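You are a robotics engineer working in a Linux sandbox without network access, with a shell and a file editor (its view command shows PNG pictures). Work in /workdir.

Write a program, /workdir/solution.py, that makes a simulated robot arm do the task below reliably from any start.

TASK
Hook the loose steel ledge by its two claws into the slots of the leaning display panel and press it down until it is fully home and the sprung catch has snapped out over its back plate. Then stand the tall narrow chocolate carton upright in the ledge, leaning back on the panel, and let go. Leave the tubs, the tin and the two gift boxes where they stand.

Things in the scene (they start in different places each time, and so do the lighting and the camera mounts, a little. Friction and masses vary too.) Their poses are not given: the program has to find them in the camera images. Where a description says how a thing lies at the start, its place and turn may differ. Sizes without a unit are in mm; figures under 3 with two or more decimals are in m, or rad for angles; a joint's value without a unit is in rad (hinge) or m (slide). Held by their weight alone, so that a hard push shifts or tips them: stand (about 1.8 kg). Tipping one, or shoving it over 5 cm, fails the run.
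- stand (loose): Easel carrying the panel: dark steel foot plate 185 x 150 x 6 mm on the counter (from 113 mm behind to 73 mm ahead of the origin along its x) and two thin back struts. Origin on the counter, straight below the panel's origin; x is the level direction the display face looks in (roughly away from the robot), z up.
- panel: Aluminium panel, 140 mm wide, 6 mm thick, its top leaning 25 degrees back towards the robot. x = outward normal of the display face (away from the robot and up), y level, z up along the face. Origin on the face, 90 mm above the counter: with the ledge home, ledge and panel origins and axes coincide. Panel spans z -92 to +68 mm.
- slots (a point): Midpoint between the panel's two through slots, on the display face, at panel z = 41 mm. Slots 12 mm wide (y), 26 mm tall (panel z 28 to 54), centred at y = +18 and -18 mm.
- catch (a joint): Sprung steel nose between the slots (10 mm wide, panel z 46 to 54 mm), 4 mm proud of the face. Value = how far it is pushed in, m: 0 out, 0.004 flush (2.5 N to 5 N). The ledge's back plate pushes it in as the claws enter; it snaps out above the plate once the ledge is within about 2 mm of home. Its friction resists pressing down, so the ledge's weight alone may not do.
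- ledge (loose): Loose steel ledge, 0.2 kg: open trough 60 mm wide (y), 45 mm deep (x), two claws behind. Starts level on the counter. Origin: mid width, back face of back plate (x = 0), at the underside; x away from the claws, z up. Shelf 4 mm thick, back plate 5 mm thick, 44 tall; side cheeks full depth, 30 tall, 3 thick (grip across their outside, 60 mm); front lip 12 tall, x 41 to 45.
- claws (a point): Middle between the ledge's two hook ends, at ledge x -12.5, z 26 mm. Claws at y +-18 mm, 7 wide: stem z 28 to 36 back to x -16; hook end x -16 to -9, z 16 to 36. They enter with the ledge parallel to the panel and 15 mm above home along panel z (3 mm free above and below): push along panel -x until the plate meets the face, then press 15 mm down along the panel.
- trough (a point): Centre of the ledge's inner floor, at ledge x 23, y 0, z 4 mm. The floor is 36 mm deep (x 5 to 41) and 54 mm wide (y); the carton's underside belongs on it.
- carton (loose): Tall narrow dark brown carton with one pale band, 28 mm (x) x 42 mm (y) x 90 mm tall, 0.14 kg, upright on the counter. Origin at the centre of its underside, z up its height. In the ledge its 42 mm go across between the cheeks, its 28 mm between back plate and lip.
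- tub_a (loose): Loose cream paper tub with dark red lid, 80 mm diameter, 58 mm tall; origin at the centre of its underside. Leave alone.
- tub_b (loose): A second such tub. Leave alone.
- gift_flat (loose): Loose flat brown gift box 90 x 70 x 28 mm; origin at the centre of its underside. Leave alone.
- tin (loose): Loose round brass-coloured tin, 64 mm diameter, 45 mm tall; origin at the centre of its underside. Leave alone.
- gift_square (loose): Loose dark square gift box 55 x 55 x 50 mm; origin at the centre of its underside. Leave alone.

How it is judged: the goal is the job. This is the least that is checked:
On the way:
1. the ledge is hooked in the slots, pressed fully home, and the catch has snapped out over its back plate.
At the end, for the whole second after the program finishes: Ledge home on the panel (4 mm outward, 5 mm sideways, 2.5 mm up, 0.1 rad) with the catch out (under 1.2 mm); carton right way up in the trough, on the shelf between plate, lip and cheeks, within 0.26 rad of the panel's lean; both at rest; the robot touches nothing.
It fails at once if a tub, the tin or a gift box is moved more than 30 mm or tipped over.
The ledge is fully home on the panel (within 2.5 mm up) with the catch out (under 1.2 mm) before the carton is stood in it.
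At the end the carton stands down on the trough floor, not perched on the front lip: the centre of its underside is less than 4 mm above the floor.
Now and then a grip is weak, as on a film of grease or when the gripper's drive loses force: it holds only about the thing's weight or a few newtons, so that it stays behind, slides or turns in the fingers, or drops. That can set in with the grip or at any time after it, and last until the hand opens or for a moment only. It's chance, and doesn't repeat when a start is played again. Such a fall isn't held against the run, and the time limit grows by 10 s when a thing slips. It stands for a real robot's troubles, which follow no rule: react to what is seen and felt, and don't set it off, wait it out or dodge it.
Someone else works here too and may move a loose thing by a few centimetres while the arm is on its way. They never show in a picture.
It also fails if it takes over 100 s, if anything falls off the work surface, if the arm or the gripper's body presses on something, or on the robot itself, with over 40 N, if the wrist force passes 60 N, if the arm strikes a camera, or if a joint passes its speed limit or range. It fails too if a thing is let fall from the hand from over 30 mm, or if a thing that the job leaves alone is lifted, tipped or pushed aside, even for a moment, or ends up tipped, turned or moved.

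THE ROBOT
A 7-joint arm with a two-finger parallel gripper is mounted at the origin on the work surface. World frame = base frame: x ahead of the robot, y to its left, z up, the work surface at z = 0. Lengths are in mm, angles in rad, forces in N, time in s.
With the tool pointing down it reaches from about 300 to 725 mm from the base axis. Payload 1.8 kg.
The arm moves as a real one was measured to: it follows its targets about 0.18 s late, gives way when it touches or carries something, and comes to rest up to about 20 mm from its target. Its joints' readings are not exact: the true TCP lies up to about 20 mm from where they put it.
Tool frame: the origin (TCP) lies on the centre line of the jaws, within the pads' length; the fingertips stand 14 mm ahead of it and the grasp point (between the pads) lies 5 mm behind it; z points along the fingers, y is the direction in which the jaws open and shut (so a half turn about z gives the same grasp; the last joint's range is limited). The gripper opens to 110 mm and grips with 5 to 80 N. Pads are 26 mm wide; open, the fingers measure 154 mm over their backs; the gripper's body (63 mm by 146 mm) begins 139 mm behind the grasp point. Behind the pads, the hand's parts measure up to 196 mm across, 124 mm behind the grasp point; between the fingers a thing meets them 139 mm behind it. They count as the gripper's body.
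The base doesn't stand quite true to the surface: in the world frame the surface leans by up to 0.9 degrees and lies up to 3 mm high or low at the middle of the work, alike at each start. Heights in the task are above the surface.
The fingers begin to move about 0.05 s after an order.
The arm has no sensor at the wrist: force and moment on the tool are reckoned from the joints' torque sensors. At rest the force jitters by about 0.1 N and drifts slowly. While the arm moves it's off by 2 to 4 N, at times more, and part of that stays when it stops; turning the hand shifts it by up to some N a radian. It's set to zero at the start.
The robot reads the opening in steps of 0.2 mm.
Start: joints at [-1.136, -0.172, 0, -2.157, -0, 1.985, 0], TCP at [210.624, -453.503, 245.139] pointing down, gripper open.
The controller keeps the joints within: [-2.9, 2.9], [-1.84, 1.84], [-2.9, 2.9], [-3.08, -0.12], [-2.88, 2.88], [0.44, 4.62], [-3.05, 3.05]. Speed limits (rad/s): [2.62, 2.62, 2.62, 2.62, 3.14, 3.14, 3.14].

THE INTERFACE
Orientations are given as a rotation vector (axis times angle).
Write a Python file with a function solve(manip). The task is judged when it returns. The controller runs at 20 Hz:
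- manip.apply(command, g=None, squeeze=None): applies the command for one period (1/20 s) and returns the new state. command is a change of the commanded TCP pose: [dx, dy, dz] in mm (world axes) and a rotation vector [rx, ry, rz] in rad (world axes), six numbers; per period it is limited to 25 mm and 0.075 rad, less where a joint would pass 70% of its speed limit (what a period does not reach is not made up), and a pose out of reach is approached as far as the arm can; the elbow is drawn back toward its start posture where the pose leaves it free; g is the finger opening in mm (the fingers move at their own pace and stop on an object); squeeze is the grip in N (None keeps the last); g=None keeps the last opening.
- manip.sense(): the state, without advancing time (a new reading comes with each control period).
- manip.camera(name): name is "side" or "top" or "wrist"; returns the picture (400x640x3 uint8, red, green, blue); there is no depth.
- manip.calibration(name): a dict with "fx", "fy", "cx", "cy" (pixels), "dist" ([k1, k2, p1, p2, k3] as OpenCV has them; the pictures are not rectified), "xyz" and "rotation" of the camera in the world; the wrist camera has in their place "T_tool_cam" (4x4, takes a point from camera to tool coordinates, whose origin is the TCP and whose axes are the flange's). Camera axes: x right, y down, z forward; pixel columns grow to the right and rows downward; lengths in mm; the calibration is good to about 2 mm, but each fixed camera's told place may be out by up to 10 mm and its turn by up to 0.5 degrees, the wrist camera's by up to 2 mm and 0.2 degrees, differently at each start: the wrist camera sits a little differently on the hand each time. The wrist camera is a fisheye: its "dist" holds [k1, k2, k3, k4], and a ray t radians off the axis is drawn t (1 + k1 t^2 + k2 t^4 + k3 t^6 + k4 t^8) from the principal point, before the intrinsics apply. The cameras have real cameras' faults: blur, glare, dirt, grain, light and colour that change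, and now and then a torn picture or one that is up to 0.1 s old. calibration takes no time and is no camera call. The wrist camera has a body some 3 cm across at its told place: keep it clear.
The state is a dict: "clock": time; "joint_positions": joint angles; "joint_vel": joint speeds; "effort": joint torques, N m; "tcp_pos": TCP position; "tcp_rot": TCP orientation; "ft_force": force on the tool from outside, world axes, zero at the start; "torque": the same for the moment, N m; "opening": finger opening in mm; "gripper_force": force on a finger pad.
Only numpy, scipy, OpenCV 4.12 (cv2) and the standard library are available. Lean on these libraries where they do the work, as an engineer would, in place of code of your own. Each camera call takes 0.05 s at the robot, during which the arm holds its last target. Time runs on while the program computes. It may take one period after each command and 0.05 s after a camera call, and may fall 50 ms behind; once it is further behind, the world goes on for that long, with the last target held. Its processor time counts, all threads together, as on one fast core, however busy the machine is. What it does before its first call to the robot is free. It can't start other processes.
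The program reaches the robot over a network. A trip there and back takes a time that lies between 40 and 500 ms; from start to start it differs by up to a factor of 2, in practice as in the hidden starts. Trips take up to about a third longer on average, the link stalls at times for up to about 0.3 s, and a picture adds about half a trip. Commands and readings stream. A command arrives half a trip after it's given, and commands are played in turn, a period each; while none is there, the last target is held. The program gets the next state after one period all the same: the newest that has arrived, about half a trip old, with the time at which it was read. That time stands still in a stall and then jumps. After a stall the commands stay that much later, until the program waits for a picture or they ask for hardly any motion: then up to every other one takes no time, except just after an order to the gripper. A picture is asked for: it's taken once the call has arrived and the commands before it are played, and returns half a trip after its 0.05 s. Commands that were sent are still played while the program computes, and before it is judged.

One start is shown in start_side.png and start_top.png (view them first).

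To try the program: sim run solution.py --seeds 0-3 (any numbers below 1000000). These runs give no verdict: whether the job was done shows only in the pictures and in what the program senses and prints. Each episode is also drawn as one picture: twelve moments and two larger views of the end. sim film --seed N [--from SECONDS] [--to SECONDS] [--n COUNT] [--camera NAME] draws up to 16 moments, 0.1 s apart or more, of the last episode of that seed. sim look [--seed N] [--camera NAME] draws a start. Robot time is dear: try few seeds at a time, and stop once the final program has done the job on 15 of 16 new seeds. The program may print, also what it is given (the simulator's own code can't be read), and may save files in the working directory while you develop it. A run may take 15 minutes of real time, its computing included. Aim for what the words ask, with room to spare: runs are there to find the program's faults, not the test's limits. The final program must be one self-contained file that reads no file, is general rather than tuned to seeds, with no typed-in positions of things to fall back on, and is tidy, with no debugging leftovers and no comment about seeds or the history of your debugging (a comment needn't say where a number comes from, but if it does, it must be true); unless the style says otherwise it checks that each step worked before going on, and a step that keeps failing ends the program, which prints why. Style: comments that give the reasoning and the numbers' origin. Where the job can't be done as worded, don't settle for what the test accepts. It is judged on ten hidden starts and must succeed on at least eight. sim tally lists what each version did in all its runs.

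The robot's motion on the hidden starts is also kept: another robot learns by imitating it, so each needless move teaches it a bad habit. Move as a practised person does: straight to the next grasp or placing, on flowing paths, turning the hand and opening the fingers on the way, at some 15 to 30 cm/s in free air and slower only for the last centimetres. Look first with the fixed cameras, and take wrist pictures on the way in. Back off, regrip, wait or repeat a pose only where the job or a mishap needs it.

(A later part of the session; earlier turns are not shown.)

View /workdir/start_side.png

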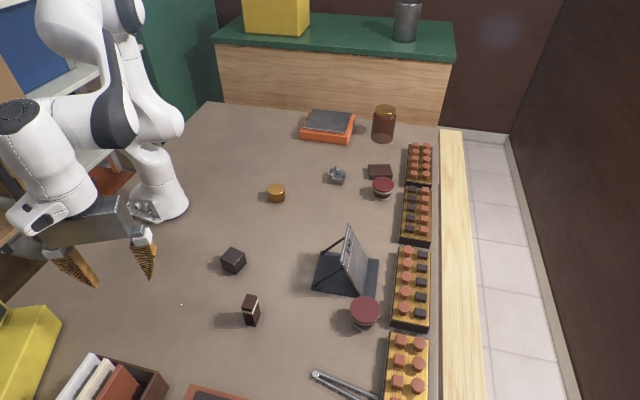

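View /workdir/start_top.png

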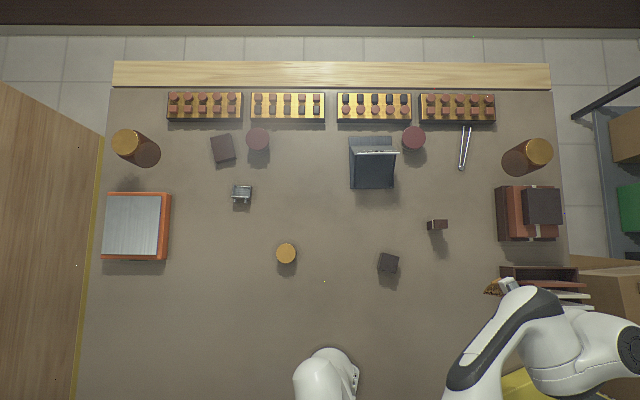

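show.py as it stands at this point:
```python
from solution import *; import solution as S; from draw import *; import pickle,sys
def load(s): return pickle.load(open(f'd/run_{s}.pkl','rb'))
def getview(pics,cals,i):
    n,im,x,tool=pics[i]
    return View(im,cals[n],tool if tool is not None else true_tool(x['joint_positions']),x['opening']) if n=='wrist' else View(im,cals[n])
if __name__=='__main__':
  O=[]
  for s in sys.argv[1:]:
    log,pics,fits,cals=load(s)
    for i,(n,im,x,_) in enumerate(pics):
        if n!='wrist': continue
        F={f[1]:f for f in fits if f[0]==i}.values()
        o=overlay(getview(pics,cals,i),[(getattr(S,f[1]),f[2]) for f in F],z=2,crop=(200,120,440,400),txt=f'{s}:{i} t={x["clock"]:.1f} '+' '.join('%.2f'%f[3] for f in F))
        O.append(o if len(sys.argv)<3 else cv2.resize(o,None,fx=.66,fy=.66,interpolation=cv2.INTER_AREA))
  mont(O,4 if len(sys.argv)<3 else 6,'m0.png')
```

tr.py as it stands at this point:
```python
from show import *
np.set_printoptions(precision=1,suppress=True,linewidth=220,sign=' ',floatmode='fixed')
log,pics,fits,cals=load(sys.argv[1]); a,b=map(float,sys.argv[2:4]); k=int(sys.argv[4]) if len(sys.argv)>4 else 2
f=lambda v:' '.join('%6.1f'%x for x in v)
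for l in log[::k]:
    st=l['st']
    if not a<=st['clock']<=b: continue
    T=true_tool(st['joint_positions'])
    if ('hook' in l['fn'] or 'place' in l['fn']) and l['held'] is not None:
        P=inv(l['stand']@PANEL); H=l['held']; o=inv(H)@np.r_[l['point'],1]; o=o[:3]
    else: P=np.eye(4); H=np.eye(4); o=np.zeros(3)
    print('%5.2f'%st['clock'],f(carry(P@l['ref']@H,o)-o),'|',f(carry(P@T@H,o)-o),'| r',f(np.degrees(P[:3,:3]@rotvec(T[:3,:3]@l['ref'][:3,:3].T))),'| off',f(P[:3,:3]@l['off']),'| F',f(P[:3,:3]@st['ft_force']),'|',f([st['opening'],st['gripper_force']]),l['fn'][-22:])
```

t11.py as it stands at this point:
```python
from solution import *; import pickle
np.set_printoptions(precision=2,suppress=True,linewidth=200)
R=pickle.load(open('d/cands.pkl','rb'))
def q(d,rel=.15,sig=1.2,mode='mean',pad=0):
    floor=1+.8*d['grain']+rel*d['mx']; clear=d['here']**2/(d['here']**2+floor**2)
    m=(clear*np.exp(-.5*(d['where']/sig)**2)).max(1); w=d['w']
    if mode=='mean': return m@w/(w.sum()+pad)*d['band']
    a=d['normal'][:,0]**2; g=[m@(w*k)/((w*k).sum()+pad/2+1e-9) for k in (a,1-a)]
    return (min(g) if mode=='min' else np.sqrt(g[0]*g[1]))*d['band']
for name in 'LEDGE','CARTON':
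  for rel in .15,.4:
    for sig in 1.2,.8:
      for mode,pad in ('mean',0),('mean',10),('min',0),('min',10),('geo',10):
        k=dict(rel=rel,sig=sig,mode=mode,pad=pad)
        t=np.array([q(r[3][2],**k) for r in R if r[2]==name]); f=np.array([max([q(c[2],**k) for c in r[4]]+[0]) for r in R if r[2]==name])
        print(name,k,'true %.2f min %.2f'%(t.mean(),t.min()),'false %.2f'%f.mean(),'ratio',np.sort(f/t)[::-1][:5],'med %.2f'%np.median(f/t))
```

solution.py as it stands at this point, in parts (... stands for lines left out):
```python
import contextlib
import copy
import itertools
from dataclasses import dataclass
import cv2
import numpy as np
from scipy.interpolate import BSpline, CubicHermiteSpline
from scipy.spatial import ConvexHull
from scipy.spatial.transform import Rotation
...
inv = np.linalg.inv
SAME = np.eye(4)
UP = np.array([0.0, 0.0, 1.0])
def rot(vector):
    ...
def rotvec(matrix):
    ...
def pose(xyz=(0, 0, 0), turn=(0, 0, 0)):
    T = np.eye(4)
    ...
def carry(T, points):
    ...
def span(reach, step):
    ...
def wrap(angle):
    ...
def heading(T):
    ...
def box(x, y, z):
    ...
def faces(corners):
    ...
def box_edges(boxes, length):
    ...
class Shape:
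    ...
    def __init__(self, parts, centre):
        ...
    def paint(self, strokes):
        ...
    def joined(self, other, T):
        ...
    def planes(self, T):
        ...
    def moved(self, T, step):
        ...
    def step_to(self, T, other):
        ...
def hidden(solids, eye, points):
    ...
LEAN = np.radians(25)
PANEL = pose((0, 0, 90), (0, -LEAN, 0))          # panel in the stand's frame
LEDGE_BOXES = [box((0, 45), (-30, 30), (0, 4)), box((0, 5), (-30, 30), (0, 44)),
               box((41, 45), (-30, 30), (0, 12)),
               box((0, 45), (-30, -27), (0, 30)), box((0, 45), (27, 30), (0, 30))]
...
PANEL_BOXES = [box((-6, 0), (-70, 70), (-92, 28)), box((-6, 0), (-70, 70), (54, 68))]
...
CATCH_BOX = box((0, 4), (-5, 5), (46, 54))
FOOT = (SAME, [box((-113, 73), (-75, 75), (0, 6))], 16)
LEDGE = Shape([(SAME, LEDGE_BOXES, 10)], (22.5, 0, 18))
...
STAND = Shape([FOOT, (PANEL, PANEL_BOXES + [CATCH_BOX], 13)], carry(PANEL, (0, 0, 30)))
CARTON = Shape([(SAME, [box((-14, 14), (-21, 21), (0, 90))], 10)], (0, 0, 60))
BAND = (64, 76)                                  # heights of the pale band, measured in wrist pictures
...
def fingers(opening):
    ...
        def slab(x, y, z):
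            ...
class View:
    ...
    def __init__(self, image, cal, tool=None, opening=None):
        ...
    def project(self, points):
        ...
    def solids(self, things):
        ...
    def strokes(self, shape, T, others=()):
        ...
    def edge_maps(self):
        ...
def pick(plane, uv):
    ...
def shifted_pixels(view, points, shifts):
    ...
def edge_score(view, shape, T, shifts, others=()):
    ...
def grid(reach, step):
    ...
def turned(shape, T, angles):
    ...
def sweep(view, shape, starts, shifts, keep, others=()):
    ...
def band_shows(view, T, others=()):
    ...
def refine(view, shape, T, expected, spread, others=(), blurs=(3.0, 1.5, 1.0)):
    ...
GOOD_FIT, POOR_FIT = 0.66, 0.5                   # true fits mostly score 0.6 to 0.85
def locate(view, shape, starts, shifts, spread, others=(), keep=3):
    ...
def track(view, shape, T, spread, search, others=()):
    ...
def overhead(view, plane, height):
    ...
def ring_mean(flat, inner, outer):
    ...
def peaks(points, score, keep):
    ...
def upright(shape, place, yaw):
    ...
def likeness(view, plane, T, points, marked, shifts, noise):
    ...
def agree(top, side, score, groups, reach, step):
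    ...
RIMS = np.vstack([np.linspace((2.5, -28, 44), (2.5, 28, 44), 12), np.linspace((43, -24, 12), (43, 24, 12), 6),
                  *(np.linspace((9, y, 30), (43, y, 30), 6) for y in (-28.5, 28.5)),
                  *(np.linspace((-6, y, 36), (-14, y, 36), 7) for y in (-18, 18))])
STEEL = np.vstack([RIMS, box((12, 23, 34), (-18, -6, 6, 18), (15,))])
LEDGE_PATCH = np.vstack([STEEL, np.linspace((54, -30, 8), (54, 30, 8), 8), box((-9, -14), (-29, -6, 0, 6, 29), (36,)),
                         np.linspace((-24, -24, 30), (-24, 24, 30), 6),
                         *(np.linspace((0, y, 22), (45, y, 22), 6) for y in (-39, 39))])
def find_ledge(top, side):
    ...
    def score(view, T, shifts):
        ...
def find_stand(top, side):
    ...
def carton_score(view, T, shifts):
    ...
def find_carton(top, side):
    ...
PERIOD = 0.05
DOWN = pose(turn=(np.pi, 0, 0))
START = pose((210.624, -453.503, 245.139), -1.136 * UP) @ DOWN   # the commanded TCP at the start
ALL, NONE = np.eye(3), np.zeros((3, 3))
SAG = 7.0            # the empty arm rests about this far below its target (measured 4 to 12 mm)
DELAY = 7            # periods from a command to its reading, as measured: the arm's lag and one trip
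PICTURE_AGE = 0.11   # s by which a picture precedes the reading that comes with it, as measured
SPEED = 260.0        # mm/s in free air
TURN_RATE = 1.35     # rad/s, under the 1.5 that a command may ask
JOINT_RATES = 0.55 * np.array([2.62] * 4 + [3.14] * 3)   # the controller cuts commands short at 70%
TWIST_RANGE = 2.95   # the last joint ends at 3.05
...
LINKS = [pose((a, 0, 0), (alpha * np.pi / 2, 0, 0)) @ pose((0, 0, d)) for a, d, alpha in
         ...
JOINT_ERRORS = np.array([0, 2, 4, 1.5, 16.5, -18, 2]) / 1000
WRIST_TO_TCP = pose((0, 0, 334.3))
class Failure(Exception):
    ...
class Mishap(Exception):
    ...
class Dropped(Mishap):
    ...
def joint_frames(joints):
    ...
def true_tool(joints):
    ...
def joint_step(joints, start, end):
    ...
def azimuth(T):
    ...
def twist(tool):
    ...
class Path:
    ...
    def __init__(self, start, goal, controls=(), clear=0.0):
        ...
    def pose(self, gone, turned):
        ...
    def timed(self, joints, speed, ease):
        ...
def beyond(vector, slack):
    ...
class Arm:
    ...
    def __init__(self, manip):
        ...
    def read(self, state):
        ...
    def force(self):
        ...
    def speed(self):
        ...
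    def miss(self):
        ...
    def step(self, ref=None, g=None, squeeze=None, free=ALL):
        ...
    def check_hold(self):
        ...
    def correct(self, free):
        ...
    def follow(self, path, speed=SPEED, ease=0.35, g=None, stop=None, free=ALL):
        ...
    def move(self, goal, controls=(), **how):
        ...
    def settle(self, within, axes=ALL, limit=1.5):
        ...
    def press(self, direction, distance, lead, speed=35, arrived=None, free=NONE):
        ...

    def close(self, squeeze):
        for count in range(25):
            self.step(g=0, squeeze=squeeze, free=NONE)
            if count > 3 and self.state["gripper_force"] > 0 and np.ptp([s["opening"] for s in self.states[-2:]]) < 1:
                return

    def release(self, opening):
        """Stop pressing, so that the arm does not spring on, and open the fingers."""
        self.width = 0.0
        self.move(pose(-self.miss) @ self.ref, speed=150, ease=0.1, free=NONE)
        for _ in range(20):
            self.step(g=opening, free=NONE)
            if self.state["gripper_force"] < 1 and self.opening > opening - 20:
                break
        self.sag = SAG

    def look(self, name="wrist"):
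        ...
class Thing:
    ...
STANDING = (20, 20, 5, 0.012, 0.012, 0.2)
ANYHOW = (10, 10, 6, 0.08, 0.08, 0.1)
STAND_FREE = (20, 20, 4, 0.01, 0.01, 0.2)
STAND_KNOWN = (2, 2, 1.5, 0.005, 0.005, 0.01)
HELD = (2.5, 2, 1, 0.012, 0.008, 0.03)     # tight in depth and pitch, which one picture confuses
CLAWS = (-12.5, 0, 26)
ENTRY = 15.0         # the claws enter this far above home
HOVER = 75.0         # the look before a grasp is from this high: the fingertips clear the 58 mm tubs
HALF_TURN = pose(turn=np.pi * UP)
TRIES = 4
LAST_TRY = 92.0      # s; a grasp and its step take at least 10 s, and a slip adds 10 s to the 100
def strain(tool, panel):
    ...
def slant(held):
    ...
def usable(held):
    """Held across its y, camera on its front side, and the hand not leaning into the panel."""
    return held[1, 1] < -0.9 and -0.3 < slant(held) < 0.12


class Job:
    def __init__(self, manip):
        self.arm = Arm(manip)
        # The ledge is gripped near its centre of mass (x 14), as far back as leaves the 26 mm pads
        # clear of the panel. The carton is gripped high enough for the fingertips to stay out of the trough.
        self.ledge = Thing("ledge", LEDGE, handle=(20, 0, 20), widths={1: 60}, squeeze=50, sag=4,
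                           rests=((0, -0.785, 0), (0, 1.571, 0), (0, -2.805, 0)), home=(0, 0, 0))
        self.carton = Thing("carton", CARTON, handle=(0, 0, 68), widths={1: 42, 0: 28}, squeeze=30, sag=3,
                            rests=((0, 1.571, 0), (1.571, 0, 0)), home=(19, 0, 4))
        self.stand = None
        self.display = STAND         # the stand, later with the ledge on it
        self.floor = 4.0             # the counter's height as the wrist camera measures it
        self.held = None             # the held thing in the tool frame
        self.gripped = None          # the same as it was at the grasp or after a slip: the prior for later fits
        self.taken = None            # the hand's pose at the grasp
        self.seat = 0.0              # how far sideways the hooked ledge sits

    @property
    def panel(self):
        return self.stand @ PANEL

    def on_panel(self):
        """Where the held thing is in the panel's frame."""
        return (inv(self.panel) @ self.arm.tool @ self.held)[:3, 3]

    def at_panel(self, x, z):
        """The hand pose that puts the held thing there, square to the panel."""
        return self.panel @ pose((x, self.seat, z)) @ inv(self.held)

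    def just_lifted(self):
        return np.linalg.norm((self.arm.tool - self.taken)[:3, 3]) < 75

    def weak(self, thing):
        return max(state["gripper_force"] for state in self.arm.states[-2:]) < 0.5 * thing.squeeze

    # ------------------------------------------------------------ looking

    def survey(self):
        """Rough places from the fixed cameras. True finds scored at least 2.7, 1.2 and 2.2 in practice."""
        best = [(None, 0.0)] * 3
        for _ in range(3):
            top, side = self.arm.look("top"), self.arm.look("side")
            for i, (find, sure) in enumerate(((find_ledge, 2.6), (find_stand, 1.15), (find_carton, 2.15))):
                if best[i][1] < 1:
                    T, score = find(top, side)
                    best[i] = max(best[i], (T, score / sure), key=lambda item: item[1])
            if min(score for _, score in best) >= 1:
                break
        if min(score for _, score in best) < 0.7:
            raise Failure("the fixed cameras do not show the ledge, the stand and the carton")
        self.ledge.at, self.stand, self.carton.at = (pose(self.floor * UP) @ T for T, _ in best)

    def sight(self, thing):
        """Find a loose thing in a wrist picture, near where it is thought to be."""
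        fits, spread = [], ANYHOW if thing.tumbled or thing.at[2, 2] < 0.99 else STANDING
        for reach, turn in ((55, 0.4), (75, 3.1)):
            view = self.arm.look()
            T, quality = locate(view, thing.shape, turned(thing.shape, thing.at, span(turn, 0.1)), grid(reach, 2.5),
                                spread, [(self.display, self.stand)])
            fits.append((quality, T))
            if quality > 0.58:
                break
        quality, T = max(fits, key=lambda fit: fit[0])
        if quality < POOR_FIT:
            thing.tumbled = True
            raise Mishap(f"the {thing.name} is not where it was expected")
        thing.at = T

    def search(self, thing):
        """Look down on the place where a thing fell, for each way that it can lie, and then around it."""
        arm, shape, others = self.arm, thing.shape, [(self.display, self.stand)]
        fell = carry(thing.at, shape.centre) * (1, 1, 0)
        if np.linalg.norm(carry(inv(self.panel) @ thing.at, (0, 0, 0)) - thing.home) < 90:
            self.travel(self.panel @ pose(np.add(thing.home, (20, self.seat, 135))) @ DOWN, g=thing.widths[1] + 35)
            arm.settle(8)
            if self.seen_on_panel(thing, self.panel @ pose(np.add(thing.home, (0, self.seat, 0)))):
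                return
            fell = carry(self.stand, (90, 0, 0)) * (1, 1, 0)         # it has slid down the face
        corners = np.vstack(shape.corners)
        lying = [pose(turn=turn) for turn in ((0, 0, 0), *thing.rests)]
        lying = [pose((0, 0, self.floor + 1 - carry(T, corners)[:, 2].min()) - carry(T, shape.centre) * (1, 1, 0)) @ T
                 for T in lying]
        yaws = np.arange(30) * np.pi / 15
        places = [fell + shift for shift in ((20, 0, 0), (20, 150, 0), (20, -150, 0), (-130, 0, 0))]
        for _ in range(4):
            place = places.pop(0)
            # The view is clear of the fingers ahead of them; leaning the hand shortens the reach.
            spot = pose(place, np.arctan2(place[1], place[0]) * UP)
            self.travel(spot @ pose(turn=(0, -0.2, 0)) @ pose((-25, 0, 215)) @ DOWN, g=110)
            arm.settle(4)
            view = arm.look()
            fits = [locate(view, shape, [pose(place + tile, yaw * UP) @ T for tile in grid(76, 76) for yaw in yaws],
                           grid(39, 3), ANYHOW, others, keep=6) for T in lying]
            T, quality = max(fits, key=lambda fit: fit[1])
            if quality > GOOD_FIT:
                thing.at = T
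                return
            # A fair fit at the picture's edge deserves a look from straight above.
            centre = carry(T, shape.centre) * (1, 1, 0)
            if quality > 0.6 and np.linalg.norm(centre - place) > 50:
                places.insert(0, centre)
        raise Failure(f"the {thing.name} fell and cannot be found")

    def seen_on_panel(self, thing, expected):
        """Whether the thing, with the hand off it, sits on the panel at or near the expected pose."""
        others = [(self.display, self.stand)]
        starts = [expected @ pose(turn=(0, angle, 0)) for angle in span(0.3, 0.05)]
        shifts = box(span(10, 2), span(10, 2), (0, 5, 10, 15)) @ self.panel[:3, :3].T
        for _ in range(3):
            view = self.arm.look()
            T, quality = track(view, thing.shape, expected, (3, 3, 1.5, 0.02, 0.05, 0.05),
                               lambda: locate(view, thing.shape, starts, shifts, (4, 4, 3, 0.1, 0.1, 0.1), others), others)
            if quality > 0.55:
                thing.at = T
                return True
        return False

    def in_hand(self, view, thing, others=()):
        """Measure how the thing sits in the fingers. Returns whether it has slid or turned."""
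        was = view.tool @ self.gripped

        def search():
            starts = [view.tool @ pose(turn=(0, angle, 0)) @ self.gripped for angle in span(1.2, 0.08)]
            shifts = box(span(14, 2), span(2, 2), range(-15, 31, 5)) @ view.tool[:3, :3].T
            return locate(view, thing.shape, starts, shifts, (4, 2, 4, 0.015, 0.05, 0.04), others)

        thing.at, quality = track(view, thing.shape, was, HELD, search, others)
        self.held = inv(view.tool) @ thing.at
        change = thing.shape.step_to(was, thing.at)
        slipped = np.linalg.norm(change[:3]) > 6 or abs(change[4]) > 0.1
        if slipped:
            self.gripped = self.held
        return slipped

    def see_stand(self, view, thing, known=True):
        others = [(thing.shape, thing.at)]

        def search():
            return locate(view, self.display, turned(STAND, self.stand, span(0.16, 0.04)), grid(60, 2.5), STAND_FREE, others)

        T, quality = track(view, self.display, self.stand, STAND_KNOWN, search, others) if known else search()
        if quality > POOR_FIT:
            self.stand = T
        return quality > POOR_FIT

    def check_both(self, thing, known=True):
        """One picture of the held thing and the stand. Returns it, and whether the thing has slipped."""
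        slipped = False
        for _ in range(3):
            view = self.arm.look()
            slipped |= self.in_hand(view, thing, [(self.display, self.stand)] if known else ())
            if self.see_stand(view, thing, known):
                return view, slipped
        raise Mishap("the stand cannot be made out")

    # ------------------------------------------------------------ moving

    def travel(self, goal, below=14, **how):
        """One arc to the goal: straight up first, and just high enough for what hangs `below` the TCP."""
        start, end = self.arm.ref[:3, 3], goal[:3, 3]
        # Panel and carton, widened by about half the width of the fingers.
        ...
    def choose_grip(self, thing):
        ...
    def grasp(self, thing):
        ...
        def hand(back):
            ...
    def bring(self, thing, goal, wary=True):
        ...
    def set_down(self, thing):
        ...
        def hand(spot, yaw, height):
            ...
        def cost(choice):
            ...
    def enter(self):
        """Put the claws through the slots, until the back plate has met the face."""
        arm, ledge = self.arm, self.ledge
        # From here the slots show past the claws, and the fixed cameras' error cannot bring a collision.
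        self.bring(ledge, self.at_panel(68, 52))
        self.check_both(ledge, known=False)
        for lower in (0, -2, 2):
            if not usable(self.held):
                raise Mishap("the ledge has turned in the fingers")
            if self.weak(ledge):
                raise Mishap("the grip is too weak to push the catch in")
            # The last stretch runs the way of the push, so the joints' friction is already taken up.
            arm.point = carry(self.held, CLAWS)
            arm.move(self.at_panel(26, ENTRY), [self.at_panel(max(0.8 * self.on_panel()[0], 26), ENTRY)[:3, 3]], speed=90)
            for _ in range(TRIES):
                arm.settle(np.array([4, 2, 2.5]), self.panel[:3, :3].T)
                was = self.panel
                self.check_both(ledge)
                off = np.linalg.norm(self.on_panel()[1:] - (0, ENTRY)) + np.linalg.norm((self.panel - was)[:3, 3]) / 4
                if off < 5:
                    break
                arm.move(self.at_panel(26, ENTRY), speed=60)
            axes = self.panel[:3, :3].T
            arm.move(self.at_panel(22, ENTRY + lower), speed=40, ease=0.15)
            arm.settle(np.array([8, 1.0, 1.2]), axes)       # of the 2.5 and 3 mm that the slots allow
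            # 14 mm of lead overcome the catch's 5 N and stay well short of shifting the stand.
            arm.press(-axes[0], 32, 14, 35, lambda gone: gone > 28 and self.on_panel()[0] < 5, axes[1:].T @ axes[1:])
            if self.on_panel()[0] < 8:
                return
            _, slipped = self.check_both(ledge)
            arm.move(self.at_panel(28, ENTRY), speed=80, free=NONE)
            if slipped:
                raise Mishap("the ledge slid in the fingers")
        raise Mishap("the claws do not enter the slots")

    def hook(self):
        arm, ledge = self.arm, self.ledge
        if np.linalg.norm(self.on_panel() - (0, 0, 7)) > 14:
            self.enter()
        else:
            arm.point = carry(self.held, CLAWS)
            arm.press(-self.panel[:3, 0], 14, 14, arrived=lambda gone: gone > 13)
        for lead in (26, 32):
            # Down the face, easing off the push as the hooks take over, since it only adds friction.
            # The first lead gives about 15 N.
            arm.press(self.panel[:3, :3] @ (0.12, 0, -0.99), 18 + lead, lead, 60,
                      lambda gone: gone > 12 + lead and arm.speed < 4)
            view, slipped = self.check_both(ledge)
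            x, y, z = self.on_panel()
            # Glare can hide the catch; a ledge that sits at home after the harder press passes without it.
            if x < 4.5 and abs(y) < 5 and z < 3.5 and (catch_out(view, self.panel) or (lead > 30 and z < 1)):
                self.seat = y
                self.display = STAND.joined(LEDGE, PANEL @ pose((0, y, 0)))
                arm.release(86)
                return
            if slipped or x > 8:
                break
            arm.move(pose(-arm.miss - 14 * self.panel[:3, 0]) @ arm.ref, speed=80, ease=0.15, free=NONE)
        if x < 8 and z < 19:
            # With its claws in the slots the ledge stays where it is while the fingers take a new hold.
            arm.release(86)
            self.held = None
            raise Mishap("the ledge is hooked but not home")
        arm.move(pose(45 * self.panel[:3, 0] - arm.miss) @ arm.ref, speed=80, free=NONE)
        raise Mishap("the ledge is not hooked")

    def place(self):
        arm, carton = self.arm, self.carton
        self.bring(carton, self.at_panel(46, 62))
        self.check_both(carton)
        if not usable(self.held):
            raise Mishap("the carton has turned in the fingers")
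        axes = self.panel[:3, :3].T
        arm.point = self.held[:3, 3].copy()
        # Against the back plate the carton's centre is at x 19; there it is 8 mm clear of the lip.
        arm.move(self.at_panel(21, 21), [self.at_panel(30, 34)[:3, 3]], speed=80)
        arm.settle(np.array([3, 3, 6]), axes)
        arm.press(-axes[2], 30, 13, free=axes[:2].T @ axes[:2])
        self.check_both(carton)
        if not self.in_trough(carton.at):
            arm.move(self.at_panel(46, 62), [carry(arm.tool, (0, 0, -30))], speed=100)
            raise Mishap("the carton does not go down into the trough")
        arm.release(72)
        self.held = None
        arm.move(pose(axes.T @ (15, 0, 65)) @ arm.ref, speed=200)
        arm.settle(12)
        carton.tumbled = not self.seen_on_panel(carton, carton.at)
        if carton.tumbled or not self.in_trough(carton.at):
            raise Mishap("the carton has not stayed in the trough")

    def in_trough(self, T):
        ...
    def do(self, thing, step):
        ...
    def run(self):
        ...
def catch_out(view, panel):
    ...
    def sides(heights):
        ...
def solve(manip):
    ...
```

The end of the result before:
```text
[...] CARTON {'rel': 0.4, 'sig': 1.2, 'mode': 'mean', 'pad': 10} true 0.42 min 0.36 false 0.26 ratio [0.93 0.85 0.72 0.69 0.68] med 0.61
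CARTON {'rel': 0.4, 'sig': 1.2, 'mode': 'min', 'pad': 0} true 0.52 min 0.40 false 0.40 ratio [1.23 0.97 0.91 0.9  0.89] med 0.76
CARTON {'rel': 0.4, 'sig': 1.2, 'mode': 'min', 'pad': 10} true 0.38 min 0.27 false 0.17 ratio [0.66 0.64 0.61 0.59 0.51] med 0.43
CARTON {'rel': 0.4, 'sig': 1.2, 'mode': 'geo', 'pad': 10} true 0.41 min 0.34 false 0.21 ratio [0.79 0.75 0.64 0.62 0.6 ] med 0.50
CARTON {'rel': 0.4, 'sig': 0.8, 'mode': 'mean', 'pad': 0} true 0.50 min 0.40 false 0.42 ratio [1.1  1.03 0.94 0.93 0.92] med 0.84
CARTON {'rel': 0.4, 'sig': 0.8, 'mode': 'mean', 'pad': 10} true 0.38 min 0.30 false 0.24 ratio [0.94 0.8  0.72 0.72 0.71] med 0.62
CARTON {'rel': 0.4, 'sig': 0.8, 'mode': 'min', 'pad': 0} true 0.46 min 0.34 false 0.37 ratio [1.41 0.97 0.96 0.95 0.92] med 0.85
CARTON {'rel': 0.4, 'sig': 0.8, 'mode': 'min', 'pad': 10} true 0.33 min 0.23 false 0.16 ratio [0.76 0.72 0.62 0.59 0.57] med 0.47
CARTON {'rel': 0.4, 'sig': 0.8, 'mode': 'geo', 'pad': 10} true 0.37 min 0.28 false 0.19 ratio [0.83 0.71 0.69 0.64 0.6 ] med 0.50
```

```bash
cd /workdir && cat >> t11.py <<'E'
print()
for r in R:
    if r[2]!='LEDGE' or not r[4]: continue
    c=max(r[4],key=lambda c:q(c[2])); t=q(r[3][2])
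    if q(c[2])>.95*t: print(r[0],r[1],'%.2f %.2f'%(t,q(c[2])),r[3][0][:3,3],c[0][:3,3],np.degrees(rotvec(inv(r[3][0])@c[0])),'w %.0f %.0f'%(r[3][2]['w'].sum(),c[2]['w'].sum()))
E
python t11.py | tail -25
cat > t12.py <<'E'
from show import *
exec(open('t10.py').read().split('R=[]')[0])
from collections import defaultdict
R=pickle.load(open('d/cands.pkl','rb')); acc=defaultdict(list)
for d,r in zip(D,R):
    if d['name']!='LEDGE': continue
    v=View(d['im'],d['cal'],d['tool'],d['op']); oth=[] if d['first'] else [(STAND,d['stand'])]
    T=v.tool@r[3][0]; i=v.strokes(LEDGE,T,oth)[0]; e=r[3][2]
    floor=1+.8*e['grain']+.15*e['mx']; clear=e['here']**2/(e['here']**2+floor**2); m=(clear*np.exp(-.5*(e['where']/1.2)**2)).max(1)
    for k,mm,w in zip(i,m,e['w']):
        p=LEDGE.mid[k].copy(); ax=int(np.argmax(abs(LEDGE.half[k]))); p[ax]=0; p[1]=abs(p[1]); acc[('xyz'[ax],*p.round(1).tolist())].append((mm,w))
for k,a in sorted(acc.items()):
    a=np.array(a); print(k,'weight %.1f match %.2f'%(a[:,1].sum()/44,a[:,0]@a[:,1]/a[:,1].sum()))
E
python t12.py
```

```text
CARTON {'rel': 0.4, 'sig': 0.8, 'mode': 'mean', 'pad': 0} true 0.50 min 0.40 false 0.42 ratio [1.1  1.03 0.94 0.93 0.92] med 0.84
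CARTON {'rel': 0.4, 'sig': 0.8, 'mode': 'mean', 'pad': 10} true 0.38 min 0.30 false 0.24 ratio [0.94 0.8  0.72 0.72 0.71] med 0.62
CARTON {'rel': 0.4, 'sig': 0.8, 'mode': 'min', 'pad': 0} true 0.46 min 0.34 false 0.37 ratio [1.41 0.97 0.96 0.95 0.92] med 0.85
CARTON {'rel': 0.4, 'sig': 0.8, 'mode': 'min', 'pad': 10} true 0.33 min 0.23 false 0.16 ratio [0.76 0.72 0.62 0.59 0.57] med 0.47
CARTON {'rel': 0.4, 'sig': 0.8, 'mode': 'geo', 'pad': 10} true 0.37 min 0.28 false 0.19 ratio [0.83 0.71 0.69 0.64 0.6 ] med 0.50

11 11 0.75 0.74 [-21.     1.57  17.71] [16.81  0.76 47.96] [ -1.35 -77.41   2.08] w 67 35
11 12 0.68 0.70 [-21.12   1.45  17.23] [22.93  0.19 33.85] [  1.1  -72.09  -0.76] w 59 36
12 5 0.63 0.68 [-18.62   0.91  20.19] [18.19  0.24 46.09] [ -0.3  -66.05  -0.28] w 57 29
14 5 0.66 0.66 [-21.9    0.92  19.18] [21.95  0.59 36.04] [  1.1  -72.21  -1.06] w 60 35
16 4 0.73 0.71 [-21.04  -0.06  18.96] [14.54 -0.03 55.06] [ -0.27 -76.03   1.34] w 67 32
16 5 0.73 0.71 [-21.13   0.09  19.16] [15.04 -0.07 53.52] [ -0.69 -76.29   1.69] w 67 32
16 6 0.63 0.71 [-21.64  -0.08  19.37] [19.76 -1.39 40.92] [  1.79 -70.41  -1.95] w 59 38
17 5 0.74 0.76 [-21.74   0.43  15.67] [20.88  2.26 35.59] [ -1.2  -72.09   2.14] w 57 35
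18 4 0.60 0.67 [-23.59   0.77  19.03] [-32.05  -2.    37.36] [-0.03 -2.13  0.08] w 69 66
18 5 0.61 0.70 [-23.69   0.75  19.27] [-32.71  -3.1   40.38] [-0.57 -3.33  0.66] w 70 61
18 6 0.59 0.68 [-23.73   0.46  19.24] [-31.77  -2.04  36.46] [ 0.01 -1.9  -0.06] w 70 66
18 7 0.56 0.64 [-24.4    0.55  19.38] [-32.29  -2.14  34.87] [ 0.16 -0.8  -0.27] w 65 64
19 5 0.67 0.69 [-21.21  -0.39  18.72] [19.94 -2.27 41.28] [  1.58 -65.99  -2.01] w 59 37
6 4 0.60 0.62 [-21.43   0.79  19.6 ] [-28.81  -0.41  36.87] [ 0.6  -2.55 -1.05] w 64 68
6 5 0.58 0.62 [-21.42   0.52  19.45] [-28.36   0.06  34.81] [ 0.22 -1.93 -0.42] w 64 67
6 6 0.64 0.62 [-21.85   0.68  19.64] [-29.2   -1.75  36.99] [-0.23 -2.32  0.15] w 58 41
7 4 0.69 0.69 [-18.35   0.56  20.59] [ 6.47  0.56 33.76] [  1.23 -63.04  -1.5 ] w 65 37
7 6 0.66 0.72 [-18.33   0.58  21.87] [10.3   0.54 38.67] [  0.19 -69.12  -0.69] w 59 23
9 6 0.69 0.67 [-20.64   2.35  22.43] [18.21  0.83 50.03] [ -0.07 -65.85  -0.7 ] w 63 37
('x', 0.0, 14.5, 36.0) weight 0.6 match 0.68
('x', 0.0, 21.5, 36.0) weight 1.2 match 0.70
('x', 0.0, 27.0, 30.0) weight 8.8 match 0.66
('x', 0.0, 30.0, 30.0) weight 3.9 match 0.70
('x', 0.0, 30.0, 44.0) weight 0.4 match 0.67
('y', -16.0, 0.0, 36.0) weight 1.3 match 0.77
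('y', 0.0, 0.0, 44.0) weight 7.2 match 0.67
('y', 5.0, 0.0, 4.0) weight 4.9 match 0.69
('y', 5.0, 0.0, 44.0) weight 7.0 match 0.79
('y', 41.0, 0.0, 12.0) weight 6.4 match 0.64
('y', 45.0, 0.0, 0.0) weight 7.4 match 0.71
('y', 45.0, 0.0, 12.0) weight 6.4 match 0.78
('y', 45.0, 0.0, 30.0) weight 1.2 match 0.85
('z', -16.0, 14.5, 0.0) weight 2.4 match 0.57
('z', 5.0, 30.0, 0.0) weight 0.6 match 0.60
('z', 45.0, 27.0, 0.0) weight 1.8 match 0.71
('z', 45.0, 30.0, 0.0) weight 2.9 match 0.77
```

```bash
cd /workdir && cat > t13.py <<'E'
from solution import *; import pickle
exec(open('t11.py').read().split("for name in")[0])
for name,h in ('LEDGE',(20,0,20)),('CARTON',(0,0,68)):
  for lim in 10,13,16:
   for k in dict(),dict(mode='min'),dict(mode='min',pad=10):
    out=[]
    for r in R:
        if r[2]!=name: continue
        ok=[c for c in r[4] if np.linalg.norm(carry(c[0],h)-carry(r[3][0],h))<lim]
        out.append(max([q(c[2],**k) for c in ok]+[0])-q(r[3][2],**k))
    print(name,lim,k,np.sort(out)[::-1][:6],np.median(out))
E
python t13.py
cat > t14.py <<'E'
from show import *
exec(open('t10.py').read().split('R=[]')[0]); exec(open('t11.py').read().split("for name in")[0])
rng=np.random.default_rng(0); O=[]
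for d,r in zip(D,R):
    if d['name']!='LEDGE': continue
    v=View(d['im'],d['cal'],d['tool'],d['op']); oth=[] if d['first'] else [(STAND,d['stand'])]
    for sl in (0,0,8,0),(0,0,-8,0),(6,0,0,0),(0,0,0,.25),(0,0,4,-.5):
        was=v.tool@pose(sl[:3],(0,sl[3],0))@r[3][0]
        near=max((refine(v,LEDGE,was,was,HELD,oth,b) for b in ((2.,1.),(5.,2.5,1.))),key=lambda f:f[1])
        e=detail(v,LEDGE,near[0],oth); O.append([[q(r[3][2],**k),q(e,**k)] for k in (dict(),dict(mode='min'),dict(mode='min',pad=10))])
O=np.array(O).reshape(-1,5,3,2)
for j in range(5):
    for k in range(3): print(j,k,'near q',np.percentile(O[:,j,k,1],[10,50,90,100]),'gap',np.percentile(O[:,j,k,0]-O[:,j,k,1],[0,10,50,90]))
print('true',[np.percentile(O[:,0,k,0],[0,10,50,90]) for k in range(3)])
E
python t14.py
```

```text
LEDGE 10 {} [ 0.02  0.   -0.   -0.   -0.01 -0.01] -0.16527191550347953
LEDGE 10 {'mode': 'min'} [ 0.   -0.01 -0.01 -0.02 -0.02 -0.02] -0.15422489301059011
LEDGE 10 {'mode': 'min', 'pad': 10} [ 0.   -0.   -0.   -0.02 -0.02 -0.03] -0.13459054274955104
LEDGE 13 {} [ 0.06  0.05  0.   -0.   -0.   -0.01] -0.13942068849829525
LEDGE 13 {'mode': 'min'} [ 0.   -0.01 -0.01 -0.01 -0.02 -0.02] -0.13171475192041432
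LEDGE 13 {'mode': 'min', 'pad': 10} [ 0.   -0.   -0.   -0.02 -0.02 -0.02] -0.11757115686786429
LEDGE 16 {} [0.08 0.06 0.05 0.03 0.02 0.02] -0.10683707982221535
LEDGE 16 {'mode': 'min'} [ 0.   -0.01 -0.01 -0.01 -0.02 -0.02] -0.12519926836670814
LEDGE 16 {'mode': 'min', 'pad': 10} [ 0.   -0.   -0.   -0.02 -0.02 -0.02] -0.11728586281874159
CARTON 10 {} [-0.17 -0.17 -0.17 -0.19 -0.24 -0.24] -0.32726334404038354
CARTON 10 {'mode': 'min'} [-0.14 -0.15 -0.16 -0.19 -0.2  -0.21] -0.3094086402807328
CARTON 10 {'mode': 'min', 'pad': 10} [-0.22 -0.25 -0.28 -0.29 -0.29 -0.3 ] -0.38095153847034346
CARTON 13 {} [-0.08 -0.1  -0.14 -0.14 -0.14 -0.19] -0.2468593735195536
CARTON 13 {'mode': 'min'} [-0.03 -0.12 -0.14 -0.15 -0.15 -0.16] -0.24438422623983055
CARTON 13 {'mode': 'min', 'pad': 10} [-0.21 -0.21 -0.22 -0.22 -0.25 -0.28] -0.31191893644277174
CARTON 16 {} [-0.01 -0.09 -0.1  -0.14 -0.14 -0.14] -0.1934619952700159
CARTON 16 {'mode': 'min'} [ 0.02 -0.07 -0.14 -0.14 -0.14 -0.15] -0.19799171601265186
CARTON 16 {'mode': 'min', 'pad': 10} [-0.19 -0.21 -0.22 -0.22 -0.25 -0.28] -0.31191893644277174
0 0 near q [0.55 0.65 0.7  0.73] gap [0.02 0.03 0.06 0.1 ]
0 1 near q [0.44 0.61 0.68 0.73] gap [0.02 0.03 0.07 0.13]
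0 2 near q [0.36 0.49 0.57 0.6 ] gap [0.   0.02 0.06 0.11]
1 0 near q [0.55 0.65 0.71 0.73] gap [0.   0.04 0.06 0.09]
1 1 near q [0.53 0.59 0.65 0.72] gap [-0.02  0.01  0.07  0.13]
1 2 near q [0.43 0.47 0.53 0.58] gap [-0.03  0.02  0.06  0.1 ]
2 0 near q [0.61 0.72 0.77 0.8 ] gap [-0.02 -0.02 -0.    0.  ]
2 1 near q [0.57 0.67 0.74 0.78] gap [-0.06 -0.02  0.    0.02]
2 2 near q [0.46 0.55 0.61 0.64] gap [-0.05 -0.01  0.    0.01]
3 0 near q [0.42 0.49 0.54 0.58] gap [0.1  0.14 0.22 0.29]
3 1 near q [0.37 0.46 0.5  0.58] gap [0.07 0.11 0.21 0.31]
3 2 near q [0.33 0.4  0.43 0.49] gap [0.04 0.07 0.15 0.25]
4 0 near q [0.38 0.43 0.46 0.53] gap [0.15 0.19 0.3  0.34]
4 1 near q [0.33 0.38 0.44 0.46] gap [0.12 0.19 0.29 0.36]
4 2 near q [0.27 0.32 0.36 0.38] gap [0.09 0.14 0.23 0.31]
true [array([0.56, 0.6 , 0.72, 0.77]), array([0.5 , 0.55, 0.67, 0.74]), array([0.41, 0.45, 0.55, 0.61])]
```

```bash
cd /workdir && cat > ed2.py <<'E'
s=open('p_job.py').read()
def rep(a,b):
    global s
    assert s.count(a)==1,(s.count(a),a); s=s.replace(a,b)
rep('''            shifts = box(span(14, 2), span(2, 2), range(-15, 31, 5)) @ view.tool[:3, :3].T
            return locate(view, thing.shape, starts, shifts, (4, 2, 4, 0.015, 0.05, 0.04), others)
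''','''            shifts = box(span(10, 2), span(2, 2), range(-15, 11, 5)) @ view.tool[:3, :3].T
            T, quality = locate(view, thing.shape, starts, shifts, (4, 2, 4, 0.015, 0.05, 0.04), others)
            # Brushed steel offers edges for many false poses, so a long slide needs the better evidence.
            return T, quality - 0.007 * np.linalg.norm(carry(T, thing.handle) - carry(was, thing.handle))
''')
a=s.index('    def check_both('); b=s.index('    # ------------------------------------------------------------ moving')
s=s[:a]+'''    def check_both(self, thing, arriving=False):
        """One picture of the held thing and the stand. Returns it, and whether the thing has slipped.

        On arrival the stand has to show. Later, should glare hide it, its last place holds.
        """
        slipped, known = False, not arriving or self.display is not STAND
        for _ in range(TRIES):
            view = self.arm.look()
            slipped |= self.in_hand(view, thing, [(self.display, self.stand)] if known else ())
            if self.see_stand(view, thing, known):
                return view, slipped
        if arriving:
            raise Failure("the wrist camera does not show the " + ("ledge on the panel" if known else "stand"))
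        return view, slipped

'''+s[b:]
rep('self.check_both(ledge, known=False)','self.check_both(ledge, arriving=True)')
rep('''        self.check_both(carton)
        if not usable''','''        self.check_both(carton, arriving=True)
        if not usable''')
a=s.index('    def hook('); b=s.index('    def place(')
s=s[:a]+'''    def hook(self):
        arm, ledge = self.arm, self.ledge
        if np.linalg.norm(self.on_panel() - (0, 0, 7)) > 14:
            self.enter()
        else:
            # Taken afresh where it hangs, it only has to be laid flat on the face.
            arm.point = carry(self.held, CLAWS)
            arm.move(self.at_panel(-8, self.on_panel()[2]), speed=30, free=NONE)
        for lead in (26, 32):
            # Down the face, easing off the push as the hooks take over, since it only adds friction.
            # The first lead gives 10 to 27 N, depending on the arm's posture.
            arm.press(self.panel[:3, :3] @ (0.12, 0, -0.99), 18 + lead, lead, 60,
                      lambda gone: gone > 12 + lead and arm.speed < 4)
            view, slipped = self.check_both(ledge)
            x, y, z = self.on_panel()
            # A hand that has gone well past home has slid on the ledge, or the claws have missed the slots.
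            if slipped or x > 8 or z < -6.5:
                break
            flat = x < 4.5 and abs(y) < 5 and np.linalg.norm(rotvec(inv(self.panel) @ ledge.at)) < 0.08
            # Glare can hide the catch; a ledge that sits at home after the harder press passes without it.
            if flat and z < 3.5 and (catch_out(view, self.panel) or (lead > 30 and z < 1)):
                self.seat = y
                self.display = STAND.joined(LEDGE, PANEL @ pose((0, y, 0)))
                arm.release(86)
                return
            arm.move(pose(-arm.miss - 14 * self.panel[:3, 0]) @ arm.ref, speed=80, ease=0.15, free=NONE)
        # A pull of some 6 N, too little to tip the stand, tells whether it is safe to let go and take a new hold.
        arm.relax()
        arm.press(self.panel[:3, 0], 30, 10)
        if self.on_panel()[0] > x + 14:
            raise Mishap("the ledge is not hooked")
        arm.release(86)
        self.held, ledge.at = None, self.panel @ pose((0, y, np.clip(z, 0, ENTRY)))
        raise Mishap("the ledge is hooked but not home")

'''+s[b:]
rep('''        carton.tumbled = not self.seen_on_panel(carton, carton.at)''','''        x, y, _ = (inv(self.panel) @ carton.at)[:3, 3]
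        carton.tumbled = not self.seen_on_panel(carton, self.panel @ pose((x, y, 4)))''')
open('p_job.py','w').write(s)
s=open('p_arm.py').read()
rep('''    def release(self, opening):
        """Stop pressing, so that the arm does not spring on, and open the fingers."""
        self.width = 0.0
        self.move(pose(-self.miss) @ self.ref, speed=150, ease=0.1, free=NONE)
''','''    def relax(self):
        self.move(pose(-self.miss) @ self.ref, speed=150, ease=0.1, free=NONE)

    def release(self, opening):
        """Stop pressing, so that the arm does not spring on, and open the fingers."""
        self.width = 0.0
        self.relax()
''')
open('p_arm.py','w').write(s)
E
python ed2.py; cat p_vis.py p_fix.py p_arm.py p_job.py > solution.py
cat > t15.py <<'E'
from show import *
np.set_printoptions(precision=1,suppress=True,linewidth=200)
for s in sys.argv[1:]:
    log,pics,fits,cals=load(s); i,n,T,q=fits[-1]; v=getview(pics,cals,i); st=log[-1]['stand']
    St,qs=refine(v,STAND,st,st,(3,3,1.5,.005,.005,.01),[(CARTON,T),(LEDGE,st@PANEL)])
    P=St@PANEL; L,ql=refine(v,LEDGE,P,P,(2,3,1,.01,.06,.02),[(CARTON,T),(STAND,St)])
    c=inv(P)@T; l=inv(P)@L
    print(s,'carton base',c[:3,3],'top',carry(c,(0,0,90)),np.degrees(rotvec(c)),'ledge',l[:3,3],np.degrees(rotvec(l)),'%.2f %.2f %.2f'%(qs,q,ql))
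E
python t15.py 7 8 9 10 11 12 14 15 16 17 19; python tr.py 16 20 25 3
```

```text
7 carton base [19.1  0.1  3.1] top [22.9  0.1 93. ] [0.  2.4 0.2] ledge [-0.2 -0.4  1.5] [ 0.1  4.6 -0. ] 0.80 0.79 0.67
8 carton base [18.7 -1.2  2.9] top [21.2 -1.1 92.9] [-0.1  1.6 -0.3] ledge [0.2 0.7 0.3] [0.  1.3 0.1] 0.80 0.72 0.70
9 carton base [19.6 -1.7  1.9] top [22.  -1.4 91.9] [-0.2  1.5  0.1] ledge [ 0.6 -0.6  0.9] [0.  2.9 0. ] 0.80 0.74 0.71
10 carton base [21.  -2.3  1.4] top [22.1 -2.4 91.4] [ 0.1  0.7 -0.3] ledge [ 0.5 -1.7  0.6] [0.  3.7 0.1] 0.81 0.74 0.70
11 carton base [21.2 -4.   1.6] top [20.9 -3.6 91.6] [-0.3 -0.2  0.1] ledge [-0.2 -3.5  0.9] [-0.   4.1 -0.3] 0.84 0.85 0.76
12 carton base [17.8 -4.2  3.9] top [20.7 -3.5 93.9] [-0.4  1.8 -0.1] ledge [-0.5 -1.5  1. ] [ 0.   3.7 -0.1] 0.75 0.66 0.65
14 carton base [24.5 -2.7  4.5] top [27.1 -0.6 94.5] [-1.3  1.6  0.1] ledge [-4.4  0.6  5.1] [-0.1 13.2 -0.2] 0.79 0.68 0.66
15 carton base [19.   0.8  4. ] top [19.6  0.9 94. ] [-0.1  0.4  0.2] ledge [-0.4  0.2  0.2] [ 0.   1.9 -0.4] 0.84 0.71 0.65
16 carton base [19.8 -3.5  6.2] top [20.8 -3.5 96.2] [-0.   0.6  0.1] ledge [ 0.5 -2.9 -0. ] [0.1 0.7 0.3] 0.81 0.72 0.60
17 carton base [19.9  0.4  2.3] top [22.1  0.  92.2] [0.3 1.4 0.3] ledge [0.5 1.6 0.5] [ 0.   2.3 -0.1] 0.84 0.76 0.69
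19 carton base [18.4 -1.6  2.9] top [21.8 -0.8 92.9] [-0.5  2.1  0.4] ledge [-0.5  0.8  1.2] [ 0.   4.1 -0.2] 0.79 0.68 0.54
20.28   49.7   -4.1   60.4 |   44.5   -2.9   60.8 | r   -0.0    2.2    1.0 | off   -0.4    0.3    0.2 | F    2.7    1.2   -1.1 |   41.7   50.0 place/move/follow
20.43   48.7   -4.0   59.0 |   44.5   -2.9   60.8 | r   -0.0    2.2    1.0 | off    0.9   -0.2    0.3 | F    2.8    0.9   -1.0 |   41.7   49.9 place/move/follow
20.58   44.8   -3.8   53.8 |   45.4   -3.0   60.9 | r   -0.0    2.1    0.8 | off    1.9   -0.6   -0.0 | F    3.2    0.6   -2.7 |   41.7   50.0 place/move/follow
20.72   38.5   -3.5   45.4 |   46.9   -3.6   60.7 | r   -0.0    1.9    0.5 | off    2.6   -1.0   -0.6 | F    2.6    0.8   -0.4 |   41.7   50.0 place/move/follow
20.88   31.9   -3.1   36.3 |   45.6   -4.1   56.8 | r    0.1    1.6    0.3 | off    2.9   -1.1   -0.9 | F    3.0   -0.2    0.8 |   41.7   50.0 place/move/follow
21.02   25.7   -2.9   27.8 |   39.5   -4.6   48.0 | r    0.1    1.5    0.3 | off    3.1   -0.9   -1.0 | F    0.5   -0.1   -0.6 |   41.7   50.0 place/move/follow
21.18   22.0   -2.8   22.4 |   31.5   -4.3   37.9 | r    0.1    1.6    0.4 | off    3.2   -0.7   -1.2 | F    1.1    0.1    1.0 |   41.7   49.9 place/move/follow
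21.32   21.0   -2.8   21.0 |   25.6   -3.4   29.5 | r    0.1    1.5    0.5 | off    3.5   -0.4   -1.3 | F    2.3    0.4   -0.6 |   41.7   50.0 place/move/follow
21.47   21.0   -2.8   21.0 |   25.7   -2.6   25.9 | r    0.2    1.2    0.6 | off    3.5   -0.4   -1.3 | F    3.4    0.5   -0.8 |   41.7   50.0 place/settle
21.63   21.0   -2.8   21.0 |   25.7   -2.3   24.6 | r    0.2    1.1    0.6 | off    3.0   -0.6   -1.2 | F    3.2    0.3    0.8 |   41.7   50.0 place/settle
21.78   21.0   -2.8   21.0 |   25.7   -2.3   24.5 | r    0.2    1.1    0.6 | off    2.0   -0.7   -1.7 | F    3.1    0.7    0.7 |   41.7   50.0 place/settle
21.93   21.0   -2.8   21.0 |   25.4   -2.3   24.2 | r    0.2    1.1    0.6 | off    0.8   -0.9   -2.3 | F    2.7    1.3    1.5 |   41.7   50.0 place/settle
22.08   21.0   -2.8   21.0 |   25.1   -2.2   23.5 | r    0.3    1.0    0.6 | off   -0.3   -1.1   -2.9 | F    2.4    0.4    2.6 |   41.7   50.0 place/settle
22.23   21.0   -2.8   21.0 |   24.7   -2.1   22.8 | r    0.3    0.9    0.6 | off   -1.4   -1.4   -3.5 | F    3.3    1.2    2.4 |   41.7   50.0 place/settle
22.38   21.0   -2.8   21.0 |   24.1   -2.1   22.2 | r    0.3    0.8    0.6 | off   -2.4   -1.6   -3.9 | F    2.6   -0.8   -0.1 |   41.7   50.0 place/settle
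22.53   21.0   -2.8   19.3 |   23.6   -2.1   21.8 | r    0.4    0.8    0.6 | off   -3.3   -1.9   -4.1 | F    2.7   -0.6   -0.4 |   41.7   50.0 place/press
22.68   21.0   -2.8   14.0 |   23.4   -2.1   21.4 | r    0.4    0.7    0.6 | off   -4.1   -2.2   -4.1 | F    2.8    0.1   -0.3 |   41.7   50.0 place/press
22.83   21.0   -2.8    8.8 |   23.4   -2.2   20.7 | r    0.4    0.6    0.6 | off   -4.8   -2.4   -4.1 | F    2.8    2.2   -0.3 |   41.7   50.0 place/press
22.98   21.0   -2.8    6.5 |   23.2   -2.8   18.5 | r    0.4    0.3    0.6 | off   -5.5   -2.6   -4.1 | F    3.4    1.6    2.6 |   41.7   50.0 place/press
23.13   21.0   -2.8    2.9 |   23.0   -3.4   14.6 | r    0.4    0.2    0.6 | off   -6.2   -2.5   -4.1 | F    4.9    1.7    2.6 |   41.7   50.0 place/press
23.27   21.0   -2.8   -0.4 |   22.9   -3.7   11.4 | r    0.4    0.2    0.5 | off   -6.8   -2.2   -4.1 | F    6.2    0.1    1.0 |   41.7   50.0 place/press
23.43   21.0   -2.8   -3.8 |   22.9   -3.6    8.3 | r    0.4    0.1    0.5 | off   -7.5   -1.9   -4.1 | F    6.6   -0.9    2.4 |   41.7   50.0 place/press
23.57   21.0   -2.8   -6.8 |   23.5   -3.1    6.0 | r    0.4   -0.0    0.5 | off   -8.1   -1.6   -4.1 | F    4.0   -1.2    7.9 |   41.7   50.2 place/press
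23.73   21.0   -2.8   -7.0 |   23.5   -3.0    6.0 | r    0.2   -0.1    0.5 | off   -8.9   -1.5   -4.1 | F    4.9   -0.6    8.9 |   41.7   50.3 place/press
23.88   21.0   -2.8   -7.2 |   23.8   -2.7    5.7 | r    0.2   -0.2    0.5 | off   -9.7   -1.5   -4.1 | F    4.8    0.3    9.3 |   41.7   50.4 place/press
24.22   19.0   -2.9    3.3 |   19.8   -2.8    6.5 | r    0.2   -0.4    0.5 | off  -10.1   -1.5   -4.3 | F    4.1   -1.2   10.9 |   41.7   50.4 ce/release/move/follow
24.38   19.7   -2.8    6.5 |   19.9   -2.8    6.5 | r    0.2   -0.4    0.5 | off  -10.1   -1.5   -4.3 | F    3.9   -0.5    9.8 |   41.7    5.0 place/release
24.52   19.7   -2.8    6.5 |   19.3   -3.0    6.4 | r    0.2   -0.4    0.5 | off  -10.1   -1.5   -4.3 | F    1.4    0.0    1.0 |   62.4    0.0 place/release
24.67  499.4   97.7  177.0 |  498.3   97.0  172.1 | r   -0.1   -0.2    0.5 | off   -7.1   -0.7   -8.2 | F    1.4    0.8    2.8 |   71.5    0.0 place/move/follow
24.81  495.6   98.0  193.5 |  497.7   96.9  171.4 | r   -0.1   -0.1    0.5 | off   -6.5   -0.5   -8.0 | F    2.4    1.8    2.7 |   71.9    0.0 place/move/follow
24.98  489.6   98.5  219.4 |  497.5   96.8  171.7 | r   -0.1   -0.2    0.5 | off   -6.1   -0.4   -7.8 | F    2.2    1.5    1.7 |   71.9    0.0 place/move/follow
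```

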